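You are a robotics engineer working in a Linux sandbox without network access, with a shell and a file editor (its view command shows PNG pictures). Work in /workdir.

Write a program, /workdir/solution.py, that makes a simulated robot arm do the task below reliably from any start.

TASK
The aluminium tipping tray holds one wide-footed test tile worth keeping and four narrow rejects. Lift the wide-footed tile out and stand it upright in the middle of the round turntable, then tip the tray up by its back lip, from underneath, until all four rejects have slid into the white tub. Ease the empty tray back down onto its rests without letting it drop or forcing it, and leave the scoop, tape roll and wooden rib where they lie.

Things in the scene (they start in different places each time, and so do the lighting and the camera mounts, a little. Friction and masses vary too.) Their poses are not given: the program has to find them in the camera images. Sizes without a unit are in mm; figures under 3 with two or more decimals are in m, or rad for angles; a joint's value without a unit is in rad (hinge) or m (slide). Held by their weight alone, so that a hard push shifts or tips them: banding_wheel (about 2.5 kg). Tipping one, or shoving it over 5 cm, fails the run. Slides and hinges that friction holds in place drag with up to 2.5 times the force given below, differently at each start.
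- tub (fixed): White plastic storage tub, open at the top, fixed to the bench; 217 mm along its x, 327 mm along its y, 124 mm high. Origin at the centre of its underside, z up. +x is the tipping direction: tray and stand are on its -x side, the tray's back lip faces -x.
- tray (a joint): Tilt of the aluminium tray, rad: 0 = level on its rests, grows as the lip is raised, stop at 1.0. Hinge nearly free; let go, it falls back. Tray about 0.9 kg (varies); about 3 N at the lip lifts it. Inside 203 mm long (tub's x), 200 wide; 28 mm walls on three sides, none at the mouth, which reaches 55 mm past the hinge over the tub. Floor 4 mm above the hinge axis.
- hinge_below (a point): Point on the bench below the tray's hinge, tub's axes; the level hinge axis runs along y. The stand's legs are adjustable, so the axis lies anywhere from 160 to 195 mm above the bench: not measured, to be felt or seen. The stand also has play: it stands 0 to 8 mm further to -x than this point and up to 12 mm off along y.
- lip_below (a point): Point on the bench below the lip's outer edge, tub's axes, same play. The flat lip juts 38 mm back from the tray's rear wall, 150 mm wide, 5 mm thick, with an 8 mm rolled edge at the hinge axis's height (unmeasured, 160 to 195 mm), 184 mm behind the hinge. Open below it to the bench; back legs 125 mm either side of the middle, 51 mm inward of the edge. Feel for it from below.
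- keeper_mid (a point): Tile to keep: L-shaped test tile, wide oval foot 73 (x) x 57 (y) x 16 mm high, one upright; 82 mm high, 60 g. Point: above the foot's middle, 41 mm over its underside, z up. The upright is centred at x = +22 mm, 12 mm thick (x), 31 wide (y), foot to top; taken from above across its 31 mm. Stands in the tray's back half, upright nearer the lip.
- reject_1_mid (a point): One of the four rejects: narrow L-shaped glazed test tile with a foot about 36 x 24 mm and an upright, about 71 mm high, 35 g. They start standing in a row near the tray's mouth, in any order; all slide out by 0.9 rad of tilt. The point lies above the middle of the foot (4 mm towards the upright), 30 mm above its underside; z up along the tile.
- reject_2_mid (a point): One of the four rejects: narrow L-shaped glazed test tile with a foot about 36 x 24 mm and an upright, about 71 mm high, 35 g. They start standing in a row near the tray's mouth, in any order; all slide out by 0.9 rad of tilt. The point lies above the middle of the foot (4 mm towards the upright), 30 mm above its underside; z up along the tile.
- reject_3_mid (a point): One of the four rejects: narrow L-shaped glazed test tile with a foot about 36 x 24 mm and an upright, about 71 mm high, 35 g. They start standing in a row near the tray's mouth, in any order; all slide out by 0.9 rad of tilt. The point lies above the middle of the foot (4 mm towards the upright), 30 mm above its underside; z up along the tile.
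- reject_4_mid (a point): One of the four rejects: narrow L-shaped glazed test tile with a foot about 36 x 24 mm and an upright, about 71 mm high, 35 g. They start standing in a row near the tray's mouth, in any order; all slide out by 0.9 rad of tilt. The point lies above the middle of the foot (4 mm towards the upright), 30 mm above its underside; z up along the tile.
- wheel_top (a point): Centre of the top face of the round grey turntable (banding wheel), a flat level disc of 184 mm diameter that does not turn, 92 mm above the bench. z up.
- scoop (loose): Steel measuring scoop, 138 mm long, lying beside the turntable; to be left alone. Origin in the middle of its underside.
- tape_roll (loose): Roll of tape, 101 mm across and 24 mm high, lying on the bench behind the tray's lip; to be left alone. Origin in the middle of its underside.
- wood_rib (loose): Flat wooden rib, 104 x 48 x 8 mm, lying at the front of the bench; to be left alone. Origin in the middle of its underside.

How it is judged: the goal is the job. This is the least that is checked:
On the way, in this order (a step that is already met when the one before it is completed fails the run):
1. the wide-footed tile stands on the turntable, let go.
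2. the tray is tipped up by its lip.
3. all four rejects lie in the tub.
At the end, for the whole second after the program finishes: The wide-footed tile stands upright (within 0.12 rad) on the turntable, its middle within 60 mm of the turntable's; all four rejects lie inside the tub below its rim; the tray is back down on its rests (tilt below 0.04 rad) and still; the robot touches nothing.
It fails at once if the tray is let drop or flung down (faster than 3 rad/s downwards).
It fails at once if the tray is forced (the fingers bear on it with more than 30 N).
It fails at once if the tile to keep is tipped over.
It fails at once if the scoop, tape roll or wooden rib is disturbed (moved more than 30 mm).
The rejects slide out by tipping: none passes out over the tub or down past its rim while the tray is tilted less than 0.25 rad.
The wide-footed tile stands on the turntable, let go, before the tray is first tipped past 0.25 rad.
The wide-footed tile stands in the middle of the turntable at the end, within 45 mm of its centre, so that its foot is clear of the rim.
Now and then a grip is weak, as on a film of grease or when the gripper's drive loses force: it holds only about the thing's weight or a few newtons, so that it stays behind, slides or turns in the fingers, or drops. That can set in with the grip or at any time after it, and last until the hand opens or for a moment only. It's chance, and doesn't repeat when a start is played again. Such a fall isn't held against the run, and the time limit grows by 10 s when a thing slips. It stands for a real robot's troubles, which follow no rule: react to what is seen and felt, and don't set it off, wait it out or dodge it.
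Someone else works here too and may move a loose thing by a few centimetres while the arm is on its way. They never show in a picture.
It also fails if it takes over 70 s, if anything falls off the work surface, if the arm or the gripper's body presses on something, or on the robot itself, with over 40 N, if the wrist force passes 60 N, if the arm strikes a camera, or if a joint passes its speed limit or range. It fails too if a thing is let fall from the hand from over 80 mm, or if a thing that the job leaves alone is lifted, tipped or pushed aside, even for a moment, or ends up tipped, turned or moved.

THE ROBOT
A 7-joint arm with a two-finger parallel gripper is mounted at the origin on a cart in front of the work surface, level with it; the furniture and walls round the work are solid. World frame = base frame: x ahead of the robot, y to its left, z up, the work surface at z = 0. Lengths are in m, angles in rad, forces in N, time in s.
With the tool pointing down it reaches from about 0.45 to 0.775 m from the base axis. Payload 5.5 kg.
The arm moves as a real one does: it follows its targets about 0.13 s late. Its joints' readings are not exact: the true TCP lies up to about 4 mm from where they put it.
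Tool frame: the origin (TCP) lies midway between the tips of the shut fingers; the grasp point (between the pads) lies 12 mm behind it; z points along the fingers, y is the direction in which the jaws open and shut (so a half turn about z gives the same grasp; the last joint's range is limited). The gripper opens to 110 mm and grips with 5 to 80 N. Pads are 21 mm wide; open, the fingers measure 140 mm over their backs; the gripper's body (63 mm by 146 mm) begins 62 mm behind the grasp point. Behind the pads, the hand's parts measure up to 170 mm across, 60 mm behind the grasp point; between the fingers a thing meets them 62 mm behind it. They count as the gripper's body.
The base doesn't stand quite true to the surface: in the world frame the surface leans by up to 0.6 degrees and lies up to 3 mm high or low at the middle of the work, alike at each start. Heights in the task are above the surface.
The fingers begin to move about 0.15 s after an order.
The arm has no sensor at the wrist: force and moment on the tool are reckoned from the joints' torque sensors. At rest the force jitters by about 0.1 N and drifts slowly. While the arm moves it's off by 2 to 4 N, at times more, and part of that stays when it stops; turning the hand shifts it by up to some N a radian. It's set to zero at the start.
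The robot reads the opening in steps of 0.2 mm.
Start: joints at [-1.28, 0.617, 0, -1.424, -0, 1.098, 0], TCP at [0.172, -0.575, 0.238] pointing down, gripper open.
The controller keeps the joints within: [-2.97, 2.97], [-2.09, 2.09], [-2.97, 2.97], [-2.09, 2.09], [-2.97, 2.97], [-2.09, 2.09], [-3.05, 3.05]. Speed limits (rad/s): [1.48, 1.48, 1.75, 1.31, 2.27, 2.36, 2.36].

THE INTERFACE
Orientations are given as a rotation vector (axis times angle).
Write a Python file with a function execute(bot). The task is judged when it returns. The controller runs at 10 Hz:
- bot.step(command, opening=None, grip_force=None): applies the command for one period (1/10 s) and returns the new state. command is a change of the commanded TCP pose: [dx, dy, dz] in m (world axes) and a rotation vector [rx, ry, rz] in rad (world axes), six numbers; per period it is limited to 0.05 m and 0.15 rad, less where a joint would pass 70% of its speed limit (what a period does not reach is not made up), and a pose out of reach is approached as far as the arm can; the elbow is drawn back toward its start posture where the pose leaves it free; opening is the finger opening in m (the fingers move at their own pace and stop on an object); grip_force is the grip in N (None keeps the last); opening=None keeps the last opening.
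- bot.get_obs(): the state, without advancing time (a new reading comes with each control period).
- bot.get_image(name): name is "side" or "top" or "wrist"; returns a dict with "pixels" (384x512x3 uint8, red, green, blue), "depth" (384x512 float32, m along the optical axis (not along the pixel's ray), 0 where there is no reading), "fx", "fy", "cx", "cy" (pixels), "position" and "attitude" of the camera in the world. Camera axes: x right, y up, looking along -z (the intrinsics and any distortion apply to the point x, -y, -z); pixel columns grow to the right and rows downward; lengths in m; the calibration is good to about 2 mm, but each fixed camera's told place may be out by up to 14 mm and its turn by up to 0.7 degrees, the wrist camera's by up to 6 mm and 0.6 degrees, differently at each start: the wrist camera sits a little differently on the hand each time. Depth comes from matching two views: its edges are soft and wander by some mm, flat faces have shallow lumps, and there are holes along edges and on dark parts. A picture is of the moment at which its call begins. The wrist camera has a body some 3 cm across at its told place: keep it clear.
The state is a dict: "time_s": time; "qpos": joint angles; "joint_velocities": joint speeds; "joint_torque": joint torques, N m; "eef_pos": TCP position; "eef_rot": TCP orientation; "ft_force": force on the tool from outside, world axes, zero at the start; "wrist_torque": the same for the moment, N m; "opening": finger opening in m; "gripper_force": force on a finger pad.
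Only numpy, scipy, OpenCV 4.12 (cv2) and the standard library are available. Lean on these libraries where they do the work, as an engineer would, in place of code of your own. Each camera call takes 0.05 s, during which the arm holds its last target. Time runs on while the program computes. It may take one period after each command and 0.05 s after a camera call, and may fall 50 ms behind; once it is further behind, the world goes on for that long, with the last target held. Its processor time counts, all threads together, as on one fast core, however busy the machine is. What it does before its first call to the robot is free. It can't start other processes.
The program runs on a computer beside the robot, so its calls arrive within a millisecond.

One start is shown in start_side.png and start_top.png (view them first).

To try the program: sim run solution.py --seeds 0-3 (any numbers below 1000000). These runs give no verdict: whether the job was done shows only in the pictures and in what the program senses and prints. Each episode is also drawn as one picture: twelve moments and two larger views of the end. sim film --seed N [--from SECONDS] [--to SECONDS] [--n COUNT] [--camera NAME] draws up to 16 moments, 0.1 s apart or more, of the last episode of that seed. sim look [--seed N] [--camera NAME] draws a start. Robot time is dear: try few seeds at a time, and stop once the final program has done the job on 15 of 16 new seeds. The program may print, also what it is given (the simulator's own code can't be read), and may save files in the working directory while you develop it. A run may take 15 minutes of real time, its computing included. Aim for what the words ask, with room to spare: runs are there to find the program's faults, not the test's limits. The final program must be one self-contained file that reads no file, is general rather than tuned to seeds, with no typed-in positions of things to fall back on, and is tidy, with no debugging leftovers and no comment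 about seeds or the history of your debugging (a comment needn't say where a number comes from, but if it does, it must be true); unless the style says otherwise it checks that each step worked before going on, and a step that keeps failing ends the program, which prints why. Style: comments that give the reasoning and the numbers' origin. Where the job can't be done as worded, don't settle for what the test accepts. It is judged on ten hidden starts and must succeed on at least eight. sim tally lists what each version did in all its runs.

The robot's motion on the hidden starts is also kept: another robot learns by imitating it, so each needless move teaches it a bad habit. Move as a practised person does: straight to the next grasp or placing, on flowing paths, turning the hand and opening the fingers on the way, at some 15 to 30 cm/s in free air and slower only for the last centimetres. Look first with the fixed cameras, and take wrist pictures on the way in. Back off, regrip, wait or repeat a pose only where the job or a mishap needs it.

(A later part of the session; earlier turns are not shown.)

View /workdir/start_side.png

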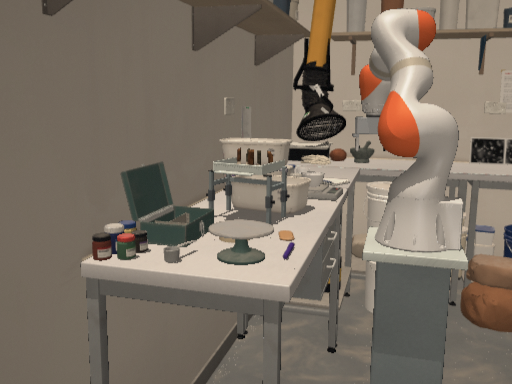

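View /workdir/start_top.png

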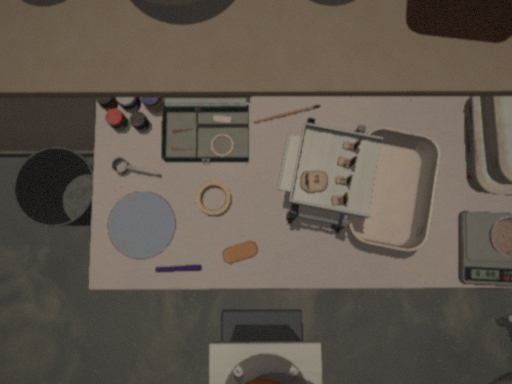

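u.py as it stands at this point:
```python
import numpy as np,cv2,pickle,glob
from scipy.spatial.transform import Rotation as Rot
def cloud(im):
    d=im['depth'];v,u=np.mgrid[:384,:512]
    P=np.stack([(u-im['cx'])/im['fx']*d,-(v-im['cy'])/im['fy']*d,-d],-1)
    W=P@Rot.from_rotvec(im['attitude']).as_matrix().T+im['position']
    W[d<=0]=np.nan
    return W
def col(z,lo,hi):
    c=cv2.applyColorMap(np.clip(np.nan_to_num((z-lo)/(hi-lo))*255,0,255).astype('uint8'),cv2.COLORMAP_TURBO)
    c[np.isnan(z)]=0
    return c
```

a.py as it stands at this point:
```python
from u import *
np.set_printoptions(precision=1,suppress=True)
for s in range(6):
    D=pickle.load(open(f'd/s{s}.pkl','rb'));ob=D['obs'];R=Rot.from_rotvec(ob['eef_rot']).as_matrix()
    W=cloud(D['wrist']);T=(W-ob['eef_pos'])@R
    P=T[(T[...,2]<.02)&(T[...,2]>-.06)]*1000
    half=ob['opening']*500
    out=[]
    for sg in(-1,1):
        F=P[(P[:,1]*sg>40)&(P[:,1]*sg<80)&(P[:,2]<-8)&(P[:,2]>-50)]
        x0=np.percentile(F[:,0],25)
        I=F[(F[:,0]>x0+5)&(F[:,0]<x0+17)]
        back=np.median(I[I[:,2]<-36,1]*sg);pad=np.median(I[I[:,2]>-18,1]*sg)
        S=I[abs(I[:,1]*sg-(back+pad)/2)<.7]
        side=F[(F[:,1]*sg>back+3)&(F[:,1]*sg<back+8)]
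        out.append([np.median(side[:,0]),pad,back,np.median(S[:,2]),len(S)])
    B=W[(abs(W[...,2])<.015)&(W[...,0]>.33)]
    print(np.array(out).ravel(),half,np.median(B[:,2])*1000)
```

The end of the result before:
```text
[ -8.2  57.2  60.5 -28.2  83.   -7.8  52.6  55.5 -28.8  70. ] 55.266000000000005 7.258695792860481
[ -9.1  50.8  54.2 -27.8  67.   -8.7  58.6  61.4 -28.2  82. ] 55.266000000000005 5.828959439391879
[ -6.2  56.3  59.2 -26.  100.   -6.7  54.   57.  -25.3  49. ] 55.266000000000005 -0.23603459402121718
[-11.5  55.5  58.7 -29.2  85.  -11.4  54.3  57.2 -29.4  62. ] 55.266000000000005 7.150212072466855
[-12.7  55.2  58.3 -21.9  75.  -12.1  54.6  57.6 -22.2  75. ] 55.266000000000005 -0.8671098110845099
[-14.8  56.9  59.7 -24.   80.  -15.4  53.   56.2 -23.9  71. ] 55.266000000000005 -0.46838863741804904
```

```bash
cd /workdir; cat > ex.py <<'E'
import numpy as np,cv2,pickle,time
from scipy import ndimage
from scipy.spatial.transform import Rotation as Rot, Slerp
cv2.setNumThreads(1)
def cloud(im):
    d=im['depth'];v,u=np.mgrid[:384,:512]
    P=np.stack([(u-im['cx'])/im['fx']*d,-(v-im['cy'])/im['fy']*d,-d],-1)
    return (P@Rot.from_rotvec(im['attitude']).as_matrix().T+im['position'])[d>0]
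def match(xy,val,shape,yaws,cell,half):
    lo=xy.min(0)-cell; n=((xy.max(0)-lo)/cell).astype(int)+2
    ij=np.rint((xy-lo)/cell).astype(int);k=ij[:,0]*n[1]+ij[:,1]
    img=(np.bincount(k,val,n.prod())/np.maximum(1,np.bincount(k,None,n.prod()))).reshape(n).astype('f4')
    m=int(half/cell);gx,gy=np.mgrid[-m:m+1,-m:m+1]*cell
    best=(-1e9,)
    for a in yaws:
        c,s=np.cos(a),np.sin(a)
        sc=cv2.filter2D(img,-1,shape(c*gx+s*gy,-s*gx+c*gy).astype('f4'),borderType=cv2.BORDER_CONSTANT)
        i=np.unravel_index(sc.argmax(),sc.shape)
        if sc[i]>best[0]:best=(sc[i],lo+np.array(i)*cell,a)
    return best
def top(im):
    P=cloud(im);P=P[(P[:,0]>.3)&(P[:,0]<.85)&(abs(P[:,1])<.55)&(P[:,2]>-.05)&(P[:,2]<.35)]
    B=P[P[:,2]<.04][::7]
    for t in(.02,.01,.007):
        A=np.c_[B[:,:2],np.ones(len(B))];c=np.linalg.lstsq(A,B[:,2],rcond=None)[0];B=B[abs(A@c-B[:,2])<t]
    P[:,2]-=P[:,:2]@c[:2]+c[2]
    T=P[(P[:,2]>.148)];m=np.median(T,0);T=T[np.hypot(*(T-m)[:,:2].T)<.2]
    def sh(x,y):
        i=((abs(x)<.103)&(abs(y)<.103))|((x<0)&(x>-.141)&(abs(y)<.075));return i*2.-1
    s,xy,a=match(T[:,:2],np.ones(len(T)),lambda x,y:(sh(x,y)>0)*1.,np.arange(-np.pi,np.pi,.05),.005,.165)
    Wp=P[abs(P[:,2]-.092)<.012]
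    w=match(Wp[:,:2],np.ones(len(Wp)),lambda x,y:np.hypot(x,y)<.092,[0],.004,.1)
    R=np.array([[np.cos(a),-np.sin(a)],[np.sin(a),np.cos(a)]]);L=(T[:,:2]-xy)@R
    k=(L[:,0]>-.093)&(L[:,0]<.0)&(abs(L[:,1])<.092)
    fl=np.median(T[(abs(L)<.09).all(1),2])
    kp=match(T[k,:2],np.clip(T[k,2]-fl,-.01,.016),lambda x,y:(x/.036)**2+(y/.029)**2<1,[a],.004,.04)
    return xy,a,fl,w[1],kp[1]
def hand(a,tilt=0):
    return Rot.from_euler('z',a)*Rot.from_euler('y',np.pi-tilt)
def execute(bot):
    log=[];im=bot.get_image('top');log.append(('top',im,bot.get_obs()));log.append(('wrist',bot.get_image('wrist'),bot.get_obs()))
    xy,a,fl,w,kp=top(im);print(xy,a,fl,w,kp)
    o=bot.get_obs();S=dict(p=o['eef_pos'].copy(),R=Rot.from_rotvec(o['eef_rot']));tr=[]
    def go(p,R,T,op=None,pics=()):
        p0=S['p'];sl=Slerp([0,1],Rot.concatenate([S['R'],R]));n=int(T*10)
        for i in range(1,n+1):
            s=(1-np.cos(np.pi*i/n))/2;q=p0+(np.array(p)-p0)*s;Q=sl(s)
            o=bot.step(np.r_[q-S['p'],(Q*S['R'].inv()).as_rotvec()],opening=op);S['p']=q;S['R']=Q;tr.append((q,Q.as_rotvec(),o))
            if n-i in pics: log.append(('wrist',bot.get_image('wrist'),o))
    ex=np.array([np.cos(a),np.sin(a)])
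    go(np.r_[kp-.022*ex,fl+.14],hand(a),3.4,.075,(12,9,6,0))
    go(S['p']-[0,0,.035],hand(a),.6,None,(0,))
    go(S['p'],hand(a),.4,None,(0,))
    go(np.r_[w-.022*ex,.21],hand(a),2.6,None,(14,10,6,0))
    e=xy-.141*ex
    go(np.r_[e-.04*ex,fl+.03],hand(a,np.pi/2-.55),2.5,0,(10,5,0))
    go(S['p'],S['R'],.5,None,(0,))
    log.append(('top',bot.get_image('top'),bot.get_obs()))
    pickle.dump((log,tr,(xy,a,fl,w,kp)),open('d/e%.4f.pkl'%im['position'][0],'wb'))
E
python3 -c "
from ex import *
np.set_printoptions(precision=3,suppress=True)
o=[]
for s in range(6):
    D=pickle.load(open(f'd/s{s}.pkl','rb'));t=time.time();r=top(D['top']);print(r,time.time()-t)
    xy,a,fl,w,kp=r;im=D['top'];c=cv2.resize(im['pixels'][...,::-1].copy(),None,fx=2,fy=2)
    ex=np.array([np.cos(a),np.sin(a)])
    for p in [np.r_[xy,fl],np.r_[xy-.141*ex,fl],np.r_[w,.092],np.r_[kp,fl+.016]]:
        q=Rot.from_rotvec(im['attitude']).inv().apply(p-im['position']);cv2.circle(c,(int(2*(im['cx']+im['fx']*q[0]/-q[2])),int(2*(im['cy']+im['fy']*q[1]/q[2]))),3,(0,0,255),-1)
    o.append(c[180:560,180:900])
cv2.imwrite('m.png',np.vstack([np.hstack(o[i:i+2]) for i in(0,2,4)]))
print(hand(-1.5).as_matrix(),hand(-1.57,1).as_matrix())
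"
```

View /workdir/m.png

```text
(array([ 0.62, -0.17]), np.float64(-1.791592653589798), np.float64(0.1851009545289777), array([0.487, 0.343]), array([ 0.672, -0.129])) 0.1395092010498047
(array([ 0.527, -0.066]), np.float64(-1.4415926535897992), np.float64(0.19373018033723016), array([0.473, 0.362]), array([ 0.473, -0.017])) 0.11281657218933105
(array([ 0.592, -0.157]), np.float64(-1.791592653589798), np.float64(0.1713705327819561), array([0.488, 0.347]), array([ 0.619, -0.11 ])) 0.10977911949157715
(array([ 0.54 , -0.171]), np.float64(-1.6415926535897984), np.float64(0.18199828074602153), array([0.479, 0.329]), array([ 0.497, -0.113])) 0.1013798713684082
(array([ 0.6  , -0.129]), np.float64(-1.791592653589798), np.float64(0.19229815635331374), array([0.472, 0.347]), array([ 0.616, -0.076])) 0.12143564224243164
(array([ 0.591, -0.099]), np.float64(-1.741592653589798), np.float64(0.17903700717021648), array([0.481, 0.341]), array([ 0.65 , -0.046])) 0.11052799224853516
[[-0.071  0.997  0.   ]
 [ 0.997  0.071 -0.   ]
 [-0.     0.    -1.   ]] [[-0.     1.     0.001]
 [ 0.54   0.001 -0.841]
 [-0.841  0.    -0.54 ]]
```

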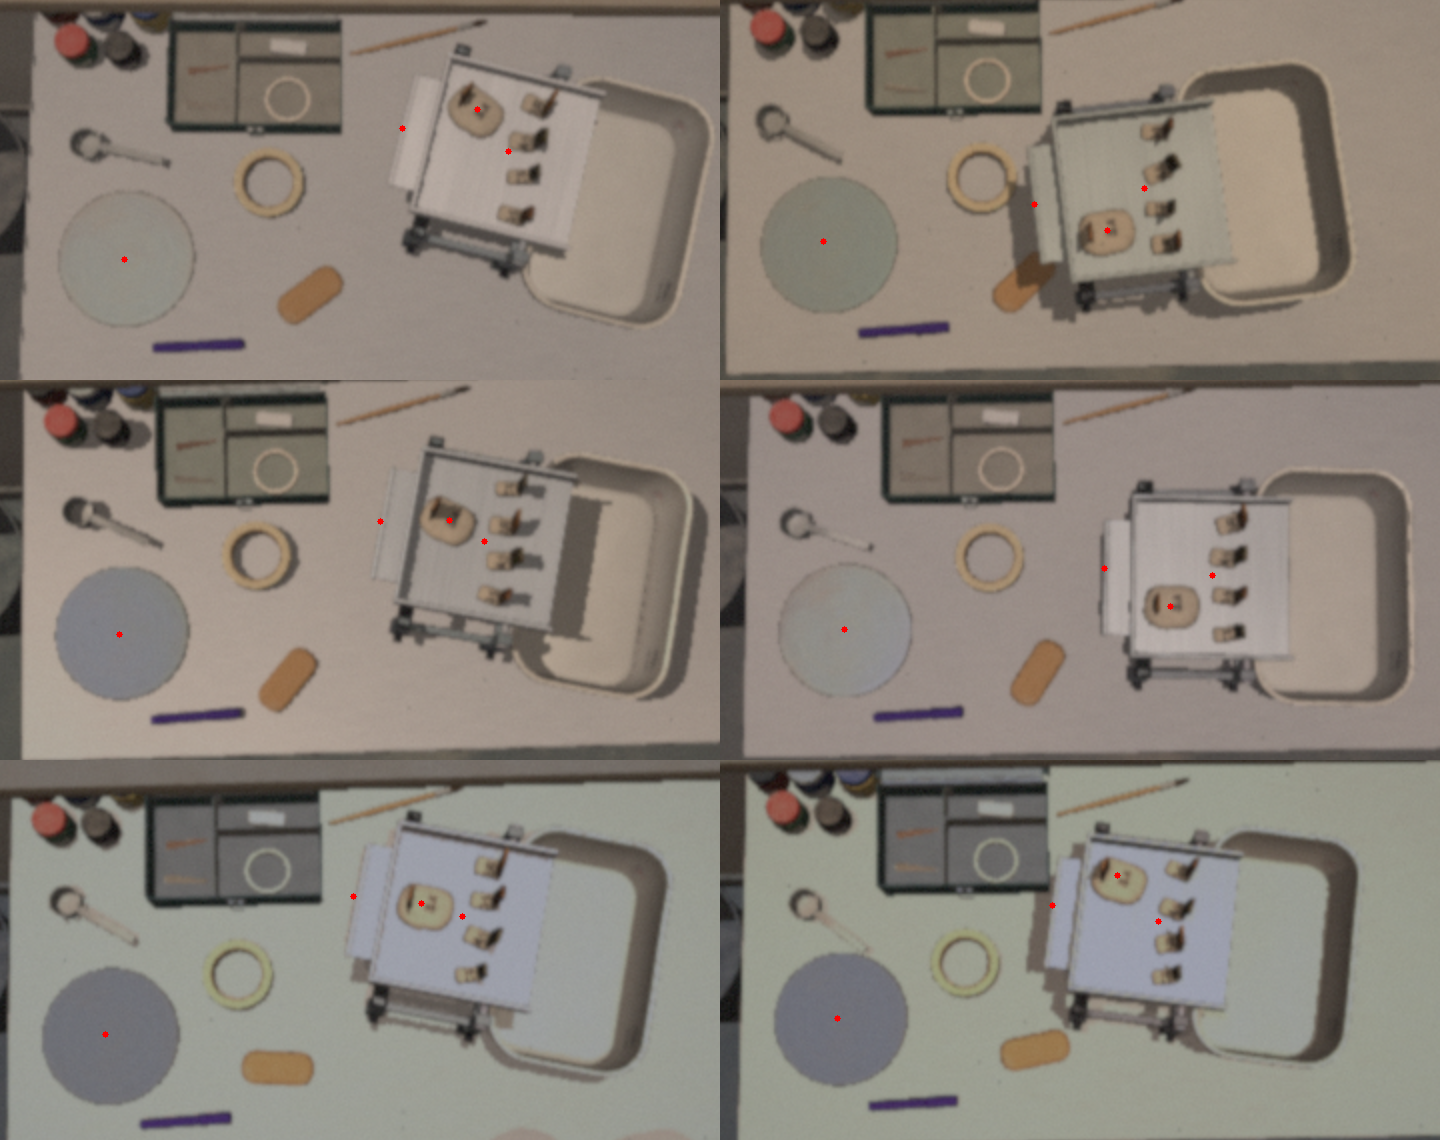

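```bash
cd /workdir; sim run ex.py --seeds 0-1; ls d pics; cat > a.py <<'E'
from u import *
np.set_printoptions(precision=3,suppress=True,linewidth=170)
for n,f in enumerate(sorted(glob.glob('d/e*'))):
    log,tr,est=pickle.load(open(f,'rb'))
    o=[]
    for nm,im,ob in log[2:]:
        o.append(cv2.resize(np.vstack([im['pixels'][:320,:,::-1],col(cloud(im)[:320,:,2],.05,.3)]),None,fx=.62,fy=.62))
    while len(o)%5:o.append(o[0]*0)
    cv2.imwrite(f'm{n}.png',np.vstack([np.hstack(o[i:i+5]) for i in range(0,len(o),5)]))
for q,r,o in tr:print('%.2f'%o['time_s'],q,(o['eef_pos']-q)*1000,o['ft_force'].round(1),o['qpos'].round(2))
E
python3 a.py
```

View /workdir/m1.png

```text
seed 0: ran (12.27 s, 0.12 s of it while the program computed)
  peaks (forces smoothed over 0.04 s; joint_speed as a share of its limit): {'wrist_N': 4.67, 'joint_speed': 0.37}
  printed:
    [ 0.62012617 -0.16953793] -1.791592653589798 0.18523640283115236 [0.48746323 0.34334277] [ 0.66858888 -0.12912142]
seed 1: ran (12.27 s, 0.12 s of it while the program computed)
  peaks (forces smoothed over 0.04 s; joint_speed as a share of its limit): {'wrist_N': 4.27, 'joint_speed': 0.34}
  printed:
    [ 0.52709329 -0.06396039] -1.4415926535897992 0.19380013736359075 [0.46937283 0.3590267 ] [ 0.47315185 -0.01463877]
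seed 0 drawn, picture: /workdir/pics/film_8_0.png
seed 1 drawn, picture: /workdir/pics/film_8_1.png
2 run
d:
e0.3914.pkl
e0.4015.pkl
s0.pkl
s1.pkl
s2.pkl
s3.pkl
s4.pkl
s5.pkl

pics:
film_8_0.png
film_8_1.png
look_10.png
look_11.png
look_12.png
look_13.png
look_14.png
look_15.png
look_16.png
look_17.png
look_18.png
look_19.png
look_20.png
look_21.png
look_22.png
look_23.png
look_24.png
look_25.png
look_26.png
look_27.png
look_28.png
look_9.png
0.32 [ 0.173 -0.574  0.238] [-0.946 -0.881 -0.171] [-0.6 -0.7  0.1] [-1.28  0.62 -0.   -1.42 -0.    1.1   0.  ]
0.42 [ 0.176 -0.571  0.238] [-3.158 -2.907 -0.554] [-0.9 -1.7 -0.1] [-1.28  0.62 -0.   -1.43  0.    1.1   0.  ]
0.52 [ 0.182 -0.566  0.239] [-5.64  -5.206 -0.995] [-2.2 -1.7 -1.7] [-1.27  0.61 -0.   -1.43  0.    1.1   0.01]
0.62 [ 0.189 -0.559  0.24 ] [-8.082 -7.49  -1.432] [-1.6 -1.7 -1.5] [-1.26  0.6  -0.   -1.44  0.    1.09  0.03]
0.72 [ 0.198 -0.55   0.242] [-10.439  -9.74   -1.842] [-1.9 -0.1 -2.4] [-1.25  0.59 -0.   -1.45 -0.    1.09  0.05]
0.82 [ 0.21  -0.54   0.244] [-12.719 -11.904  -2.238] [-1.7 -0.1  0.1] [-1.23  0.58 -0.   -1.47 -0.    1.09  0.08]
0.92 [ 0.223 -0.528  0.246] [-14.837 -13.964  -2.612] [-1.4 -1.7 -1.3] [-1.2   0.57  0.   -1.49 -0.    1.08  0.11]
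1.02 [ 0.237 -0.514  0.249] [-16.902 -15.925  -2.968] [-1.5 -1.1 -0.9] [-1.18  0.55  0.   -1.51 -0.    1.08  0.15]
1.12 [ 0.254 -0.499  0.252] [-18.783 -17.743  -3.295] [-1.9 -0.9 -2.1] [-1.14  0.54  0.   -1.53 -0.    1.08  0.2 ]
1.22 [ 0.272 -0.482  0.255] [-20.509 -19.414  -3.601] [ 0.3 -1.2 -1.4] [-1.11  0.52  0.   -1.55 -0.    1.08  0.26]
1.32 [ 0.291 -0.464  0.258] [-22.047 -20.913  -3.874] [-1.8  0.1 -1.6] [-1.07  0.5   0.01 -1.56 -0.    1.07  0.32]
1.42 [ 0.311 -0.445  0.262] [-23.406 -22.245  -4.11 ] [-1.4 -0.1 -1.4] [-1.03  0.49  0.01 -1.58 -0.    1.07  0.38]
1.52 [ 0.332 -0.426  0.266] [-24.575 -23.393  -4.323] [-1.  -1.   0.1] [-0.98  0.47  0.01 -1.59 -0.01  1.08  0.45]
1.62 [ 0.354 -0.405  0.269] [-25.512 -24.371  -4.465] [ 0.6 -1.8 -0.7] [-0.93  0.46  0.02 -1.6  -0.01  1.08  0.53]
1.72 [ 0.377 -0.384  0.273] [-26.288 -25.084  -4.638] [ 0.2 -0.8 -1.9] [-0.88  0.45  0.02 -1.6  -0.01  1.09  0.61]
1.82 [ 0.4   -0.363  0.277] [-26.815 -25.613  -4.725] [ 0.9 -1.4 -1.2] [-0.83  0.45  0.03 -1.6  -0.01  1.1   0.69]
1.92 [ 0.423 -0.341  0.281] [-27.12  -25.919  -4.784] [ 1.  -0.7 -1.4] [-0.77  0.45  0.03 -1.59 -0.02  1.11  0.77]
2.02 [ 0.446 -0.32   0.285] [-27.193 -26.007  -4.801] [-0.9 -0.4 -1.1] [-0.72  0.45  0.04 -1.57 -0.02  1.12  0.86]
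2.12 [ 0.469 -0.298  0.289] [-27.038 -25.874  -4.765] [-0.3 -1.2 -1.6] [-0.66  0.46  0.04 -1.55 -0.02  1.13  0.94]
2.22 [ 0.491 -0.277  0.293] [-26.642 -25.507  -4.688] [-1.2 -1.6 -2.1] [-0.61  0.47  0.05 -1.52 -0.02  1.15  1.02]
2.32 [ 0.513 -0.257  0.297] [-26.031 -24.916  -4.578] [ 1.5 -1.9 -0.9] [-0.56  0.48  0.05 -1.49 -0.03  1.17  1.1 ]
2.42 [ 0.534 -0.237  0.301] [-25.182 -24.106  -4.434] [ 1.2 -1.3 -0.3] [-0.51  0.5   0.05 -1.45 -0.03  1.19  1.17]
2.57 [ 0.555 -0.218  0.304] [-20.232 -19.088  -3.575] [ 0.4 -3.3 -1. ] [-0.45  0.52  0.05 -1.4  -0.03  1.21  1.25]
2.67 [ 0.574 -0.2    0.308] [-22.388 -21.385  -3.908] [ 0.8 -1.2 -1.3] [-0.42  0.54  0.05 -1.37 -0.03  1.23  1.31]
2.77 [ 0.592 -0.184  0.311] [-21.353 -20.433  -3.71 ] [ 1.8 -0.9 -1.3] [-0.38  0.57  0.05 -1.32 -0.03  1.26  1.36]
2.92 [ 0.608 -0.169  0.314] [-16.474 -15.48   -2.917] [ 0.8 -2.6 -1.4] [-0.33  0.6   0.05 -1.26 -0.03  1.28  1.43]
3.02 [ 0.623 -0.155  0.316] [-17.53  -16.716  -3.045] [ 1.9 -2.3 -2. ] [-0.31  0.62  0.05 -1.22 -0.03  1.3   1.47]
3.12 [ 0.636 -0.143  0.319] [-15.923 -15.152  -2.759] [ 2.4 -1.7 -1.4] [-0.28  0.64  0.05 -1.17 -0.03  1.33  1.51]
3.27 [ 0.647 -0.132  0.321] [-11.465 -10.712  -2.055] [ 0.8 -3.1  0.1] [-0.25  0.67  0.05 -1.12 -0.03  1.35  1.55]
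3.37 [ 0.656 -0.123  0.322] [-11.353 -10.773  -1.959] [ 1.3 -3.8 -1. ] [-0.23  0.69  0.04 -1.08 -0.03  1.37  1.57]
3.47 [ 0.664 -0.117  0.324] [-9.322 -8.805 -1.631] [ 0.8 -0.   0.6] [-0.21  0.71  0.04 -1.05 -0.03  1.39  1.6 ]
3.57 [ 0.669 -0.112  0.324] [-6.964 -6.528 -1.241] [ 1.8 -1.8 -0.9] [-0.2   0.72  0.04 -1.02 -0.03  1.4   1.62]
3.67 [ 0.672 -0.109  0.325] [-4.512 -4.189 -0.833] [ 2.4 -1.9 -1.1] [-0.19  0.74  0.04 -0.99 -0.03  1.41  1.63]
3.77 [ 0.673 -0.108  0.325] [-2.006 -1.816 -0.398] [ 2.6 -2.  -1.5] [-0.18  0.75  0.04 -0.98 -0.02  1.42  1.64]
3.92 [ 0.673 -0.108  0.323] [-0.115 -0.112  2.031] [ 2.2 -2.6 -0.3] [-0.18  0.75  0.03 -0.97 -0.02  1.42  1.64]
4.02 [ 0.673 -0.108  0.316] [ 0.034 -0.021  6.319] [ 1.9 -0.8  1.4] [-0.17  0.75  0.03 -0.97 -0.02  1.42  1.64]
4.12 [ 0.673 -0.108  0.308] [ 0.057 -0.013  9.53 ] [ 3.8 -1.7  1.3] [-0.17  0.75  0.03 -0.98 -0.02  1.41  1.64]
4.22 [ 0.673 -0.108  0.299] [ 0.059 -0.006 10.291] [ 4.6 -0.6  0.7] [-0.17  0.76  0.03 -1.   -0.02  1.39  1.64]
4.32 [ 0.673 -0.108  0.293] [0.007 0.007 8.284] [ 3.1 -1.1 -1.5] [-0.17  0.76  0.03 -1.01 -0.02  1.37  1.64]
4.42 [ 0.673 -0.108  0.29 ] [-0.032  0.007  4.068] [ 2.4 -1.1 -1.9] [-0.17  0.77  0.03 -1.02 -0.02  1.36  1.64]
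4.57 [ 0.673 -0.108  0.29 ] [-0.054  0.015  0.288] [ 3.5 -2.   1. ] [-0.17  0.77  0.03 -1.02 -0.02  1.35  1.64]
4.67 [ 0.673 -0.108  0.29 ] [-0.02   0.     0.029] [ 2.9 -1.9  1.1] [-0.17  0.77  0.03 -1.03 -0.02  1.35  1.64]
4.77 [ 0.673 -0.108  0.29 ] [-0.009 -0.002  0.004] [ 2.9 -1.9  1.2] [-0.17  0.77  0.02 -1.03 -0.02  1.35  1.64]
4.87 [ 0.673 -0.108  0.29 ] [-0.006  0.001 -0.005] [ 2.9 -1.9  1.2] [-0.17  0.77  0.02 -1.03 -0.02  1.35  1.64]
5.02 [ 0.673 -0.106  0.29 ] [ 0.576 -1.545  0.245] [ 2.9 -2.3  1. ] [-0.17  0.77  0.02 -1.03 -0.02  1.35  1.64]
5.12 [ 0.671 -0.101  0.289] [ 1.904 -5.074  0.821] [ 3.2 -3.6  0.8] [-0.17  0.77  0.02 -1.03 -0.02  1.35  1.64]
5.22 [ 0.668 -0.092  0.288] [ 3.418 -8.998  1.478] [ 3.3 -4.5  1.5] [-0.16  0.76  0.02 -1.04 -0.01  1.34  1.65]
5.32 [ 0.663 -0.081  0.286] [  4.929 -12.861   2.14 ] [ 4.9 -3.2 -2.3] [-0.15  0.75  0.02 -1.06 -0.01  1.33  1.66]
5.42 [ 0.657 -0.066  0.283] [  6.383 -16.496   2.765] [ 3.3 -4.4 -0.2] [-0.13  0.74  0.02 -1.09 -0.01  1.31  1.68]
5.52 [ 0.651 -0.048  0.28 ] [  7.753 -19.928   3.362] [ 4.4 -4.7 -0.6] [-0.12  0.72  0.02 -1.13 -0.02  1.3   1.7 ]
5.62 [ 0.643 -0.028  0.277] [  9.014 -23.05    3.905] [ 2.8 -3.6 -0.3] [-0.09  0.7   0.02 -1.16 -0.02  1.28  1.72]
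5.72 [ 0.634 -0.006  0.273] [ 10.145 -25.827   4.403] [ 5.8 -3.9 -0.6] [-0.06  0.68  0.02 -1.2  -0.02  1.25  1.75]
5.82 [0.625 0.019 0.269] [ 11.132 -28.231   4.817] [ 3.1 -2.6 -0.6] [-0.03  0.66  0.03 -1.25 -0.02  1.23  1.79]
5.92 [0.615 0.045 0.264] [ 11.944 -30.221   5.164] [ 4.  -5.5 -0.8] [ 0.01  0.65  0.03 -1.29 -0.02  1.21  1.83]
6.02 [0.605 0.072 0.26 ] [ 12.586 -31.776   5.433] [ 3.1 -2.3 -0.9] [ 0.04  0.63  0.03 -1.33 -0.02  1.19  1.87]
6.12 [0.594 0.1   0.255] [ 13.038 -32.88    5.626] [ 3.9 -3.3 -1.1] [ 0.09  0.62  0.04 -1.36 -0.02  1.16  1.92]
6.27 [0.583 0.129 0.25 ] [ 11.106 -28.254   4.86 ] [ 4.6 -5.9 -1.2] [ 0.14  0.61  0.04 -1.4  -0.03  1.14  1.98]
6.37 [0.572 0.157 0.245] [ 13.055 -33.084   5.625] [ 5.1 -3.6 -0.3] [ 0.18  0.6   0.04 -1.42 -0.03  1.13  2.02]
6.47 [0.561 0.185 0.241] [ 13.171 -33.242   5.672] [ 2.8 -2.5 -0.3] [ 0.23  0.6   0.05 -1.44 -0.03  1.11  2.07]
6.57 [0.551 0.212 0.236] [ 12.872 -32.468   5.546] [ 3.2 -2.2 -1. ] [ 0.27  0.6   0.05 -1.45 -0.03  1.1   2.12]
6.72 [0.541 0.238 0.231] [ 10.175 -26.012   4.464] [ 4.6 -4.8 -0.7] [ 0.33  0.6   0.06 -1.46 -0.04  1.08  2.18]
6.82 [0.531 0.263 0.227] [ 11.387 -28.853   4.918] [ 3.3 -3.2 -1.1] [ 0.37  0.61  0.06 -1.46 -0.04  1.08  2.23]
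6.92 [0.523 0.285 0.224] [ 10.728 -27.184   4.647] [ 3.1 -1.8  0. ] [ 0.41  0.61  0.06 -1.46 -0.04  1.07  2.27]
7.02 [0.515 0.305 0.22 ] [  9.705 -24.65    4.215] [ 3.7 -2.6 -1.7] [ 0.45  0.62  0.06 -1.45 -0.04  1.07  2.31]
7.17 [0.508 0.323 0.217] [  6.884 -17.828   3.029] [ 5.  -3.7  0.7] [ 0.49  0.64  0.06 -1.44 -0.04  1.06  2.36]
7.27 [0.503 0.338 0.215] [  7.047 -17.988   3.071] [ 4.3 -1.5  0.1] [ 0.52  0.65  0.06 -1.43 -0.04  1.06  2.38]
7.37 [0.498 0.349 0.213] [  5.807 -14.899   2.531] [ 3.4 -1.8 -0.1] [ 0.55  0.65  0.06 -1.43 -0.04  1.06  2.41]
7.47 [0.495 0.358 0.211] [  4.295 -11.128   1.891] [ 5.1 -2.4 -1.6] [ 0.57  0.66  0.06 -1.42 -0.04  1.06  2.43]
7.57 [0.493 0.363 0.21 ] [ 2.75  -7.205  1.217] [ 4.  -0.8 -0.3] [ 0.58  0.67  0.06 -1.41 -0.04  1.06  2.44]
7.67 [0.492 0.365 0.21 ] [ 1.171 -3.167  0.526] [ 4.6 -0.6 -1. ] [ 0.59  0.67  0.06 -1.4  -0.04  1.06  2.45]
7.82 [0.493 0.363 0.21 ] [-0.548  1.032  0.011] [ 4.7 -1.1 -1.2] [ 0.6   0.68  0.06 -1.4  -0.04  1.07  2.46]
7.92 [0.495 0.359 0.21 ] [-1.945  4.059 -0.062] [ 4.7  0.2 -1.3] [ 0.6   0.68  0.05 -1.4  -0.04  1.07  2.46]
8.02 [0.498 0.352 0.21 ] [-3.458  7.302 -0.104] [ 3.   0.2 -0.3] [ 0.6   0.68  0.05 -1.39 -0.05  1.08  2.45]
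8.12 [0.503 0.343 0.21 ] [-4.873 10.394 -0.167] [ 2.7  0.2 -0.8] [ 0.6   0.69  0.04 -1.38 -0.05  1.1   2.45]
8.22 [0.508 0.331 0.211] [-6.289 13.441 -0.239] [ 1.4  0.4 -0.6] [ 0.6   0.69  0.03 -1.37 -0.06  1.12  2.44]
8.32 [0.515 0.316 0.211] [-7.562 16.23  -0.308] [ 1.9  0.1 -0.4] [ 0.6   0.71  0.02 -1.35 -0.08  1.15  2.44]
8.42 [0.523 0.3   0.211] [-8.704 18.76  -0.368] [ 1.1 -0.2 -1.2] [ 0.6   0.72 -0.   -1.33 -0.1   1.19  2.43]
8.52 [0.531 0.282 0.211] [-9.713 20.988 -0.43 ] [ 2.1 -1.3 -1.6] [ 0.59  0.73 -0.02 -1.31 -0.12  1.23  2.42]
8.62 [0.54  0.262 0.212] [-10.589  22.878  -0.571] [ 2.1 -1.5 -2.7] [ 0.59  0.75 -0.04 -1.28 -0.14  1.27  2.41]
8.72 [0.55  0.241 0.212] [-11.246  24.414  -0.546] [ 3.3 -1.  -2.8] [ 0.59  0.78 -0.06 -1.25 -0.17  1.32  2.39]
8.82 [0.56  0.219 0.212] [-11.753  25.549  -0.587] [ 1.2  0.8 -3.1] [ 0.58  0.8  -0.08 -1.22 -0.2   1.36  2.37]
8.92 [0.571 0.197 0.212] [-12.073  26.275  -0.608] [ 2.2 -1.5 -2.6] [ 0.57  0.83 -0.1  -1.19 -0.23  1.4   2.36]
9.02 [0.581 0.175 0.213] [-12.207  26.583  -0.625] [ 0.5 -1.6 -5.2] [ 0.57  0.86 -0.13 -1.15 -0.26  1.44  2.34]
9.12 [0.592 0.152 0.213] [-12.16   26.474  -0.632] [ 2.2 -1.8 -3.5] [ 0.56  0.89 -0.15 -1.12 -0.29  1.48  2.31]
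9.22 [0.602 0.131 0.213] [-11.924  25.953  -0.614] [ 1.4 -1.9 -4.9] [ 0.55  0.93 -0.17 -1.08 -0.33  1.52  2.29]
9.37 [0.612 0.11  0.214] [-9.758 20.973 -0.596] [ 1.9  0.3 -6.2] [ 0.54  0.97 -0.2  -1.04 -0.37  1.56  2.26]
9.47 [0.621 0.09  0.214] [-10.648  23.163  -0.421] [ 3.6 -3.2 -6.4] [ 0.53  1.   -0.22 -1.01 -0.39  1.58  2.24]
9.57 [0.629 0.072 0.214] [-10.103  21.93   -0.449] [ 1.1 -2.9 -5.6] [ 0.52  1.03 -0.25 -0.98 -0.42  1.6   2.22]
9.67 [0.637 0.056 0.215] [-9.225 19.953 -0.448] [ 1.4 -5.3 -4.9] [ 0.51  1.06 -0.27 -0.94 -0.45  1.62  2.2 ]
9.77 [0.644 0.041 0.215] [-8.166 17.616 -0.405] [ 0.6 -4.1 -5.6] [ 0.5   1.09 -0.29 -0.91 -0.47  1.64  2.18]
9.92 [0.649 0.029 0.215] [-5.789 12.282 -0.344] [ 1.6 -3.7 -3.7] [ 0.49  1.12 -0.31 -0.88 -0.5   1.66  2.16]
10.02 [0.654 0.02  0.215] [-5.468 11.806 -0.193] [ 0.2 -4.4 -7.4] [ 0.48  1.14 -0.33 -0.86 -0.51  1.66  2.15]
10.12 [0.657 0.013 0.215] [-4.241  9.049 -0.194] [ 3.3 -3.4 -6.8] [ 0.48  1.16 -0.34 -0.84 -0.53  1.67  2.13]
10.22 [0.659 0.008 0.215] [-2.8    5.889 -0.181] [ 2.1 -6.2 -8. ] [ 0.47  1.18 -0.35 -0.83 -0.54  1.68  2.12]
10.32 [0.66  0.007 0.215] [-1.279  2.606 -0.137] [ 2.4 -5.9 -6.5] [ 0.47  1.19 -0.36 -0.82 -0.54  1.68  2.12]
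10.47 [0.66  0.007 0.215] [-0.133  0.206 -0.07 ] [ 2.1 -3.9 -6.9] [ 0.47  1.19 -0.36 -0.82 -0.54  1.68  2.11]
10.57 [0.66  0.007 0.215] [-0.031  0.051 -0.032] [ 1.6 -3.9 -6.8] [ 0.47  1.19 -0.37 -0.81 -0.54  1.68  2.11]
10.67 [0.66  0.007 0.215] [-0.011  0.008 -0.02 ] [ 1.8 -3.8 -6.6] [ 0.47  1.19 -0.37 -0.81 -0.54  1.68  2.11]
10.77 [0.66  0.007 0.215] [-0.011  0.007 -0.012] [ 1.7 -3.8 -6.6] [ 0.47  1.19 -0.37 -0.81 -0.54  1.68  2.11]
10.87 [0.66  0.007 0.215] [-0.009 -0.003 -0.009] [ 1.7 -3.8 -6.6] [ 0.47  1.19 -0.37 -0.81 -0.53  1.68  2.11]
```

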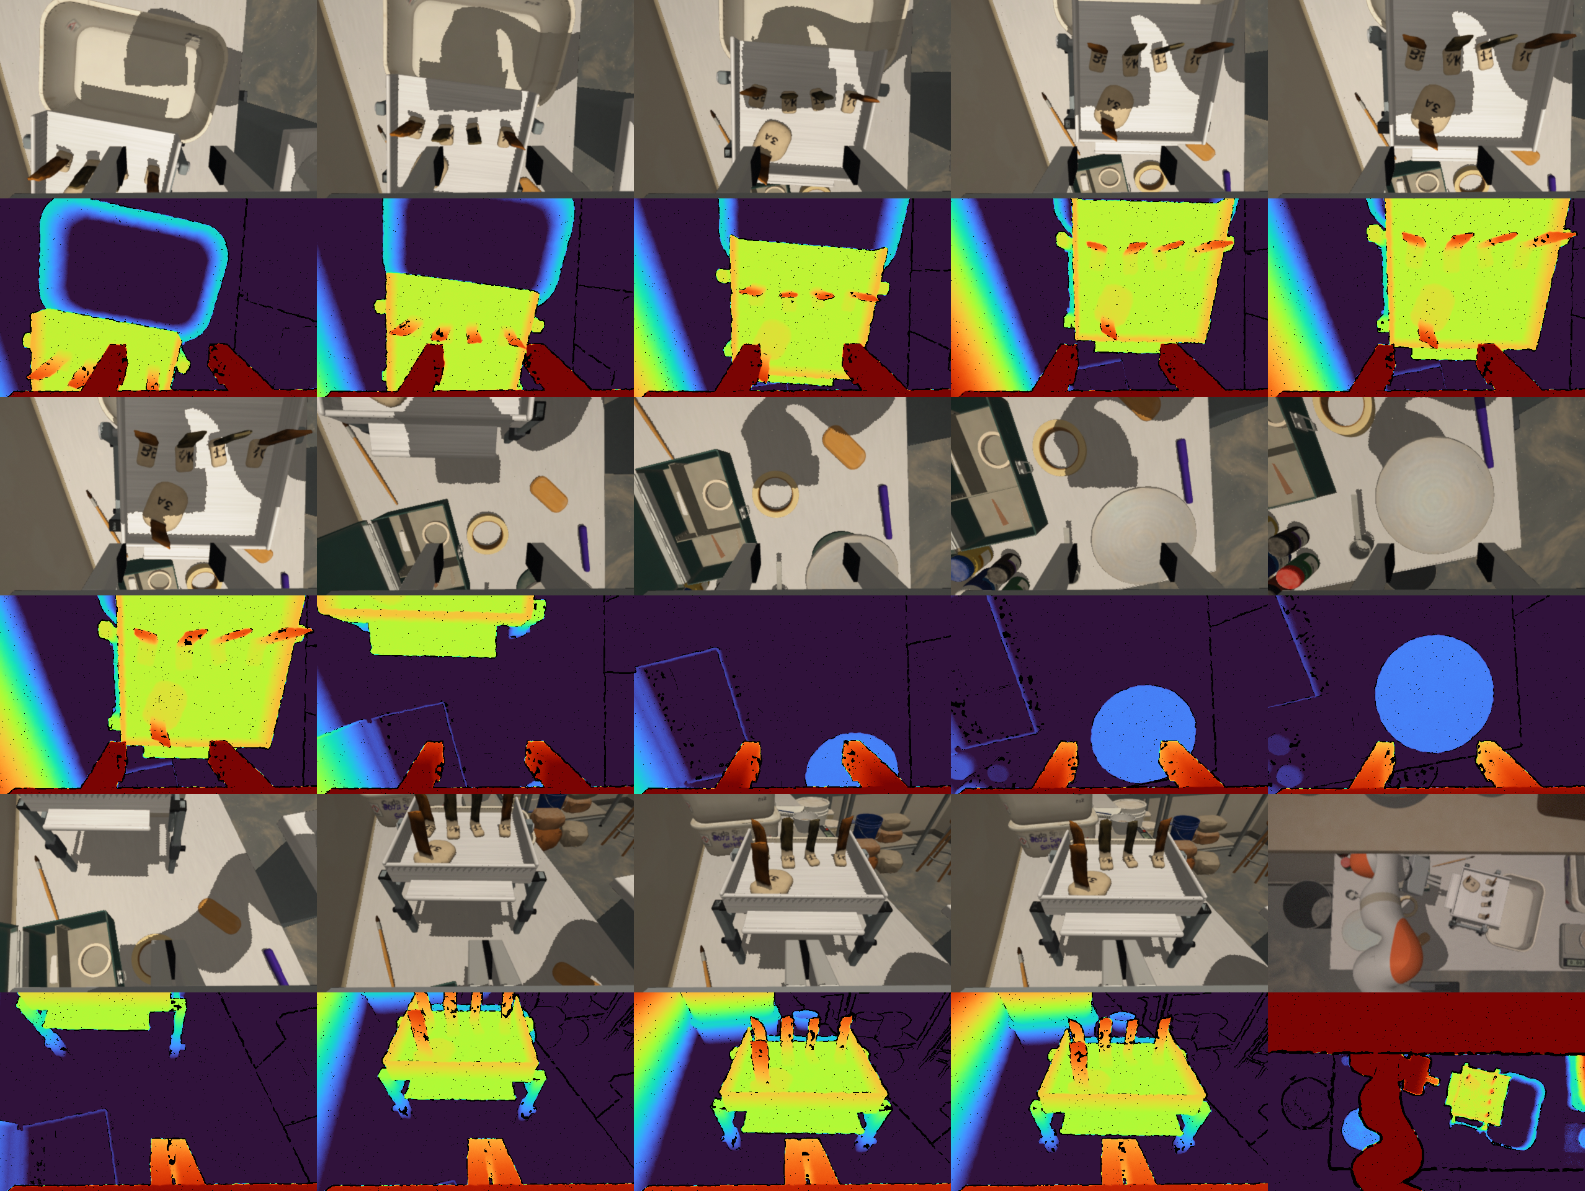

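```bash
cd /workdir; cat > a.py <<'E'
from u import *
log,tr,est=pickle.load(open('d/e0.4015.pkl','rb'))
xy,a,fl,w,kp=est
def sc(P,a,b,xr,yr,s,cv=None):
    c=np.zeros((int((yr[1]-yr[0])*s),int((xr[1]-xr[0])*s),3),'uint8')
    for g in range(-300,300,10):
        cl=(50,50,50) if g%50 else (0,0,140)
        cv2.line(c,(int((g-xr[0])*s),0),(int((g-xr[0])*s),3000),cl);cv2.line(c,(0,int((yr[1]-g)*s)),(3000,int((yr[1]-g)*s)),cl)
    P=P[(P[:,a]>xr[0])&(P[:,a]<xr[1]-1)&(P[:,b]>yr[0]+1)&(P[:,b]<yr[1])];P=P[np.argsort(P[:,2])]
    c[((yr[1]-P[:,b])*s).astype(int),((P[:,a]-xr[0])*s).astype(int)]=col(P[:,2:3],-20,90)[:,0] if b==1 else 255
    return c
o=[]
for i in (4,6,15):
    P=cloud(log[i][1]).reshape(-1,3);P=Rot.from_euler('z',-a).apply(P-np.r_[xy,fl])*1000;P=P[P[:,2]>-25];P=P[P[:,2]<100]
    o.append(np.vstack([sc(P,0,1,(-170,130),(-130,130),1.8),sc(P[(P[:,1]>-50)&(P[:,1]<0)],0,2,(-170,-62),(-25,45),5),sc(P[(P[:,1]>45)&(P[:,1]<95)],0,2,(-130,5),(-10,100),4)]))
cv2.imwrite('m.png',np.hstack(o))
cv2.imwrite('m2.png',np.hstack([cv2.resize(log[i][1]['pixels'][40:300,100:400,::-1],None,fx=2.6,fy=2.6) for i in (6,15)]))
E
python3 a.py
```

View /workdir/m.png

View /workdir/m2.png

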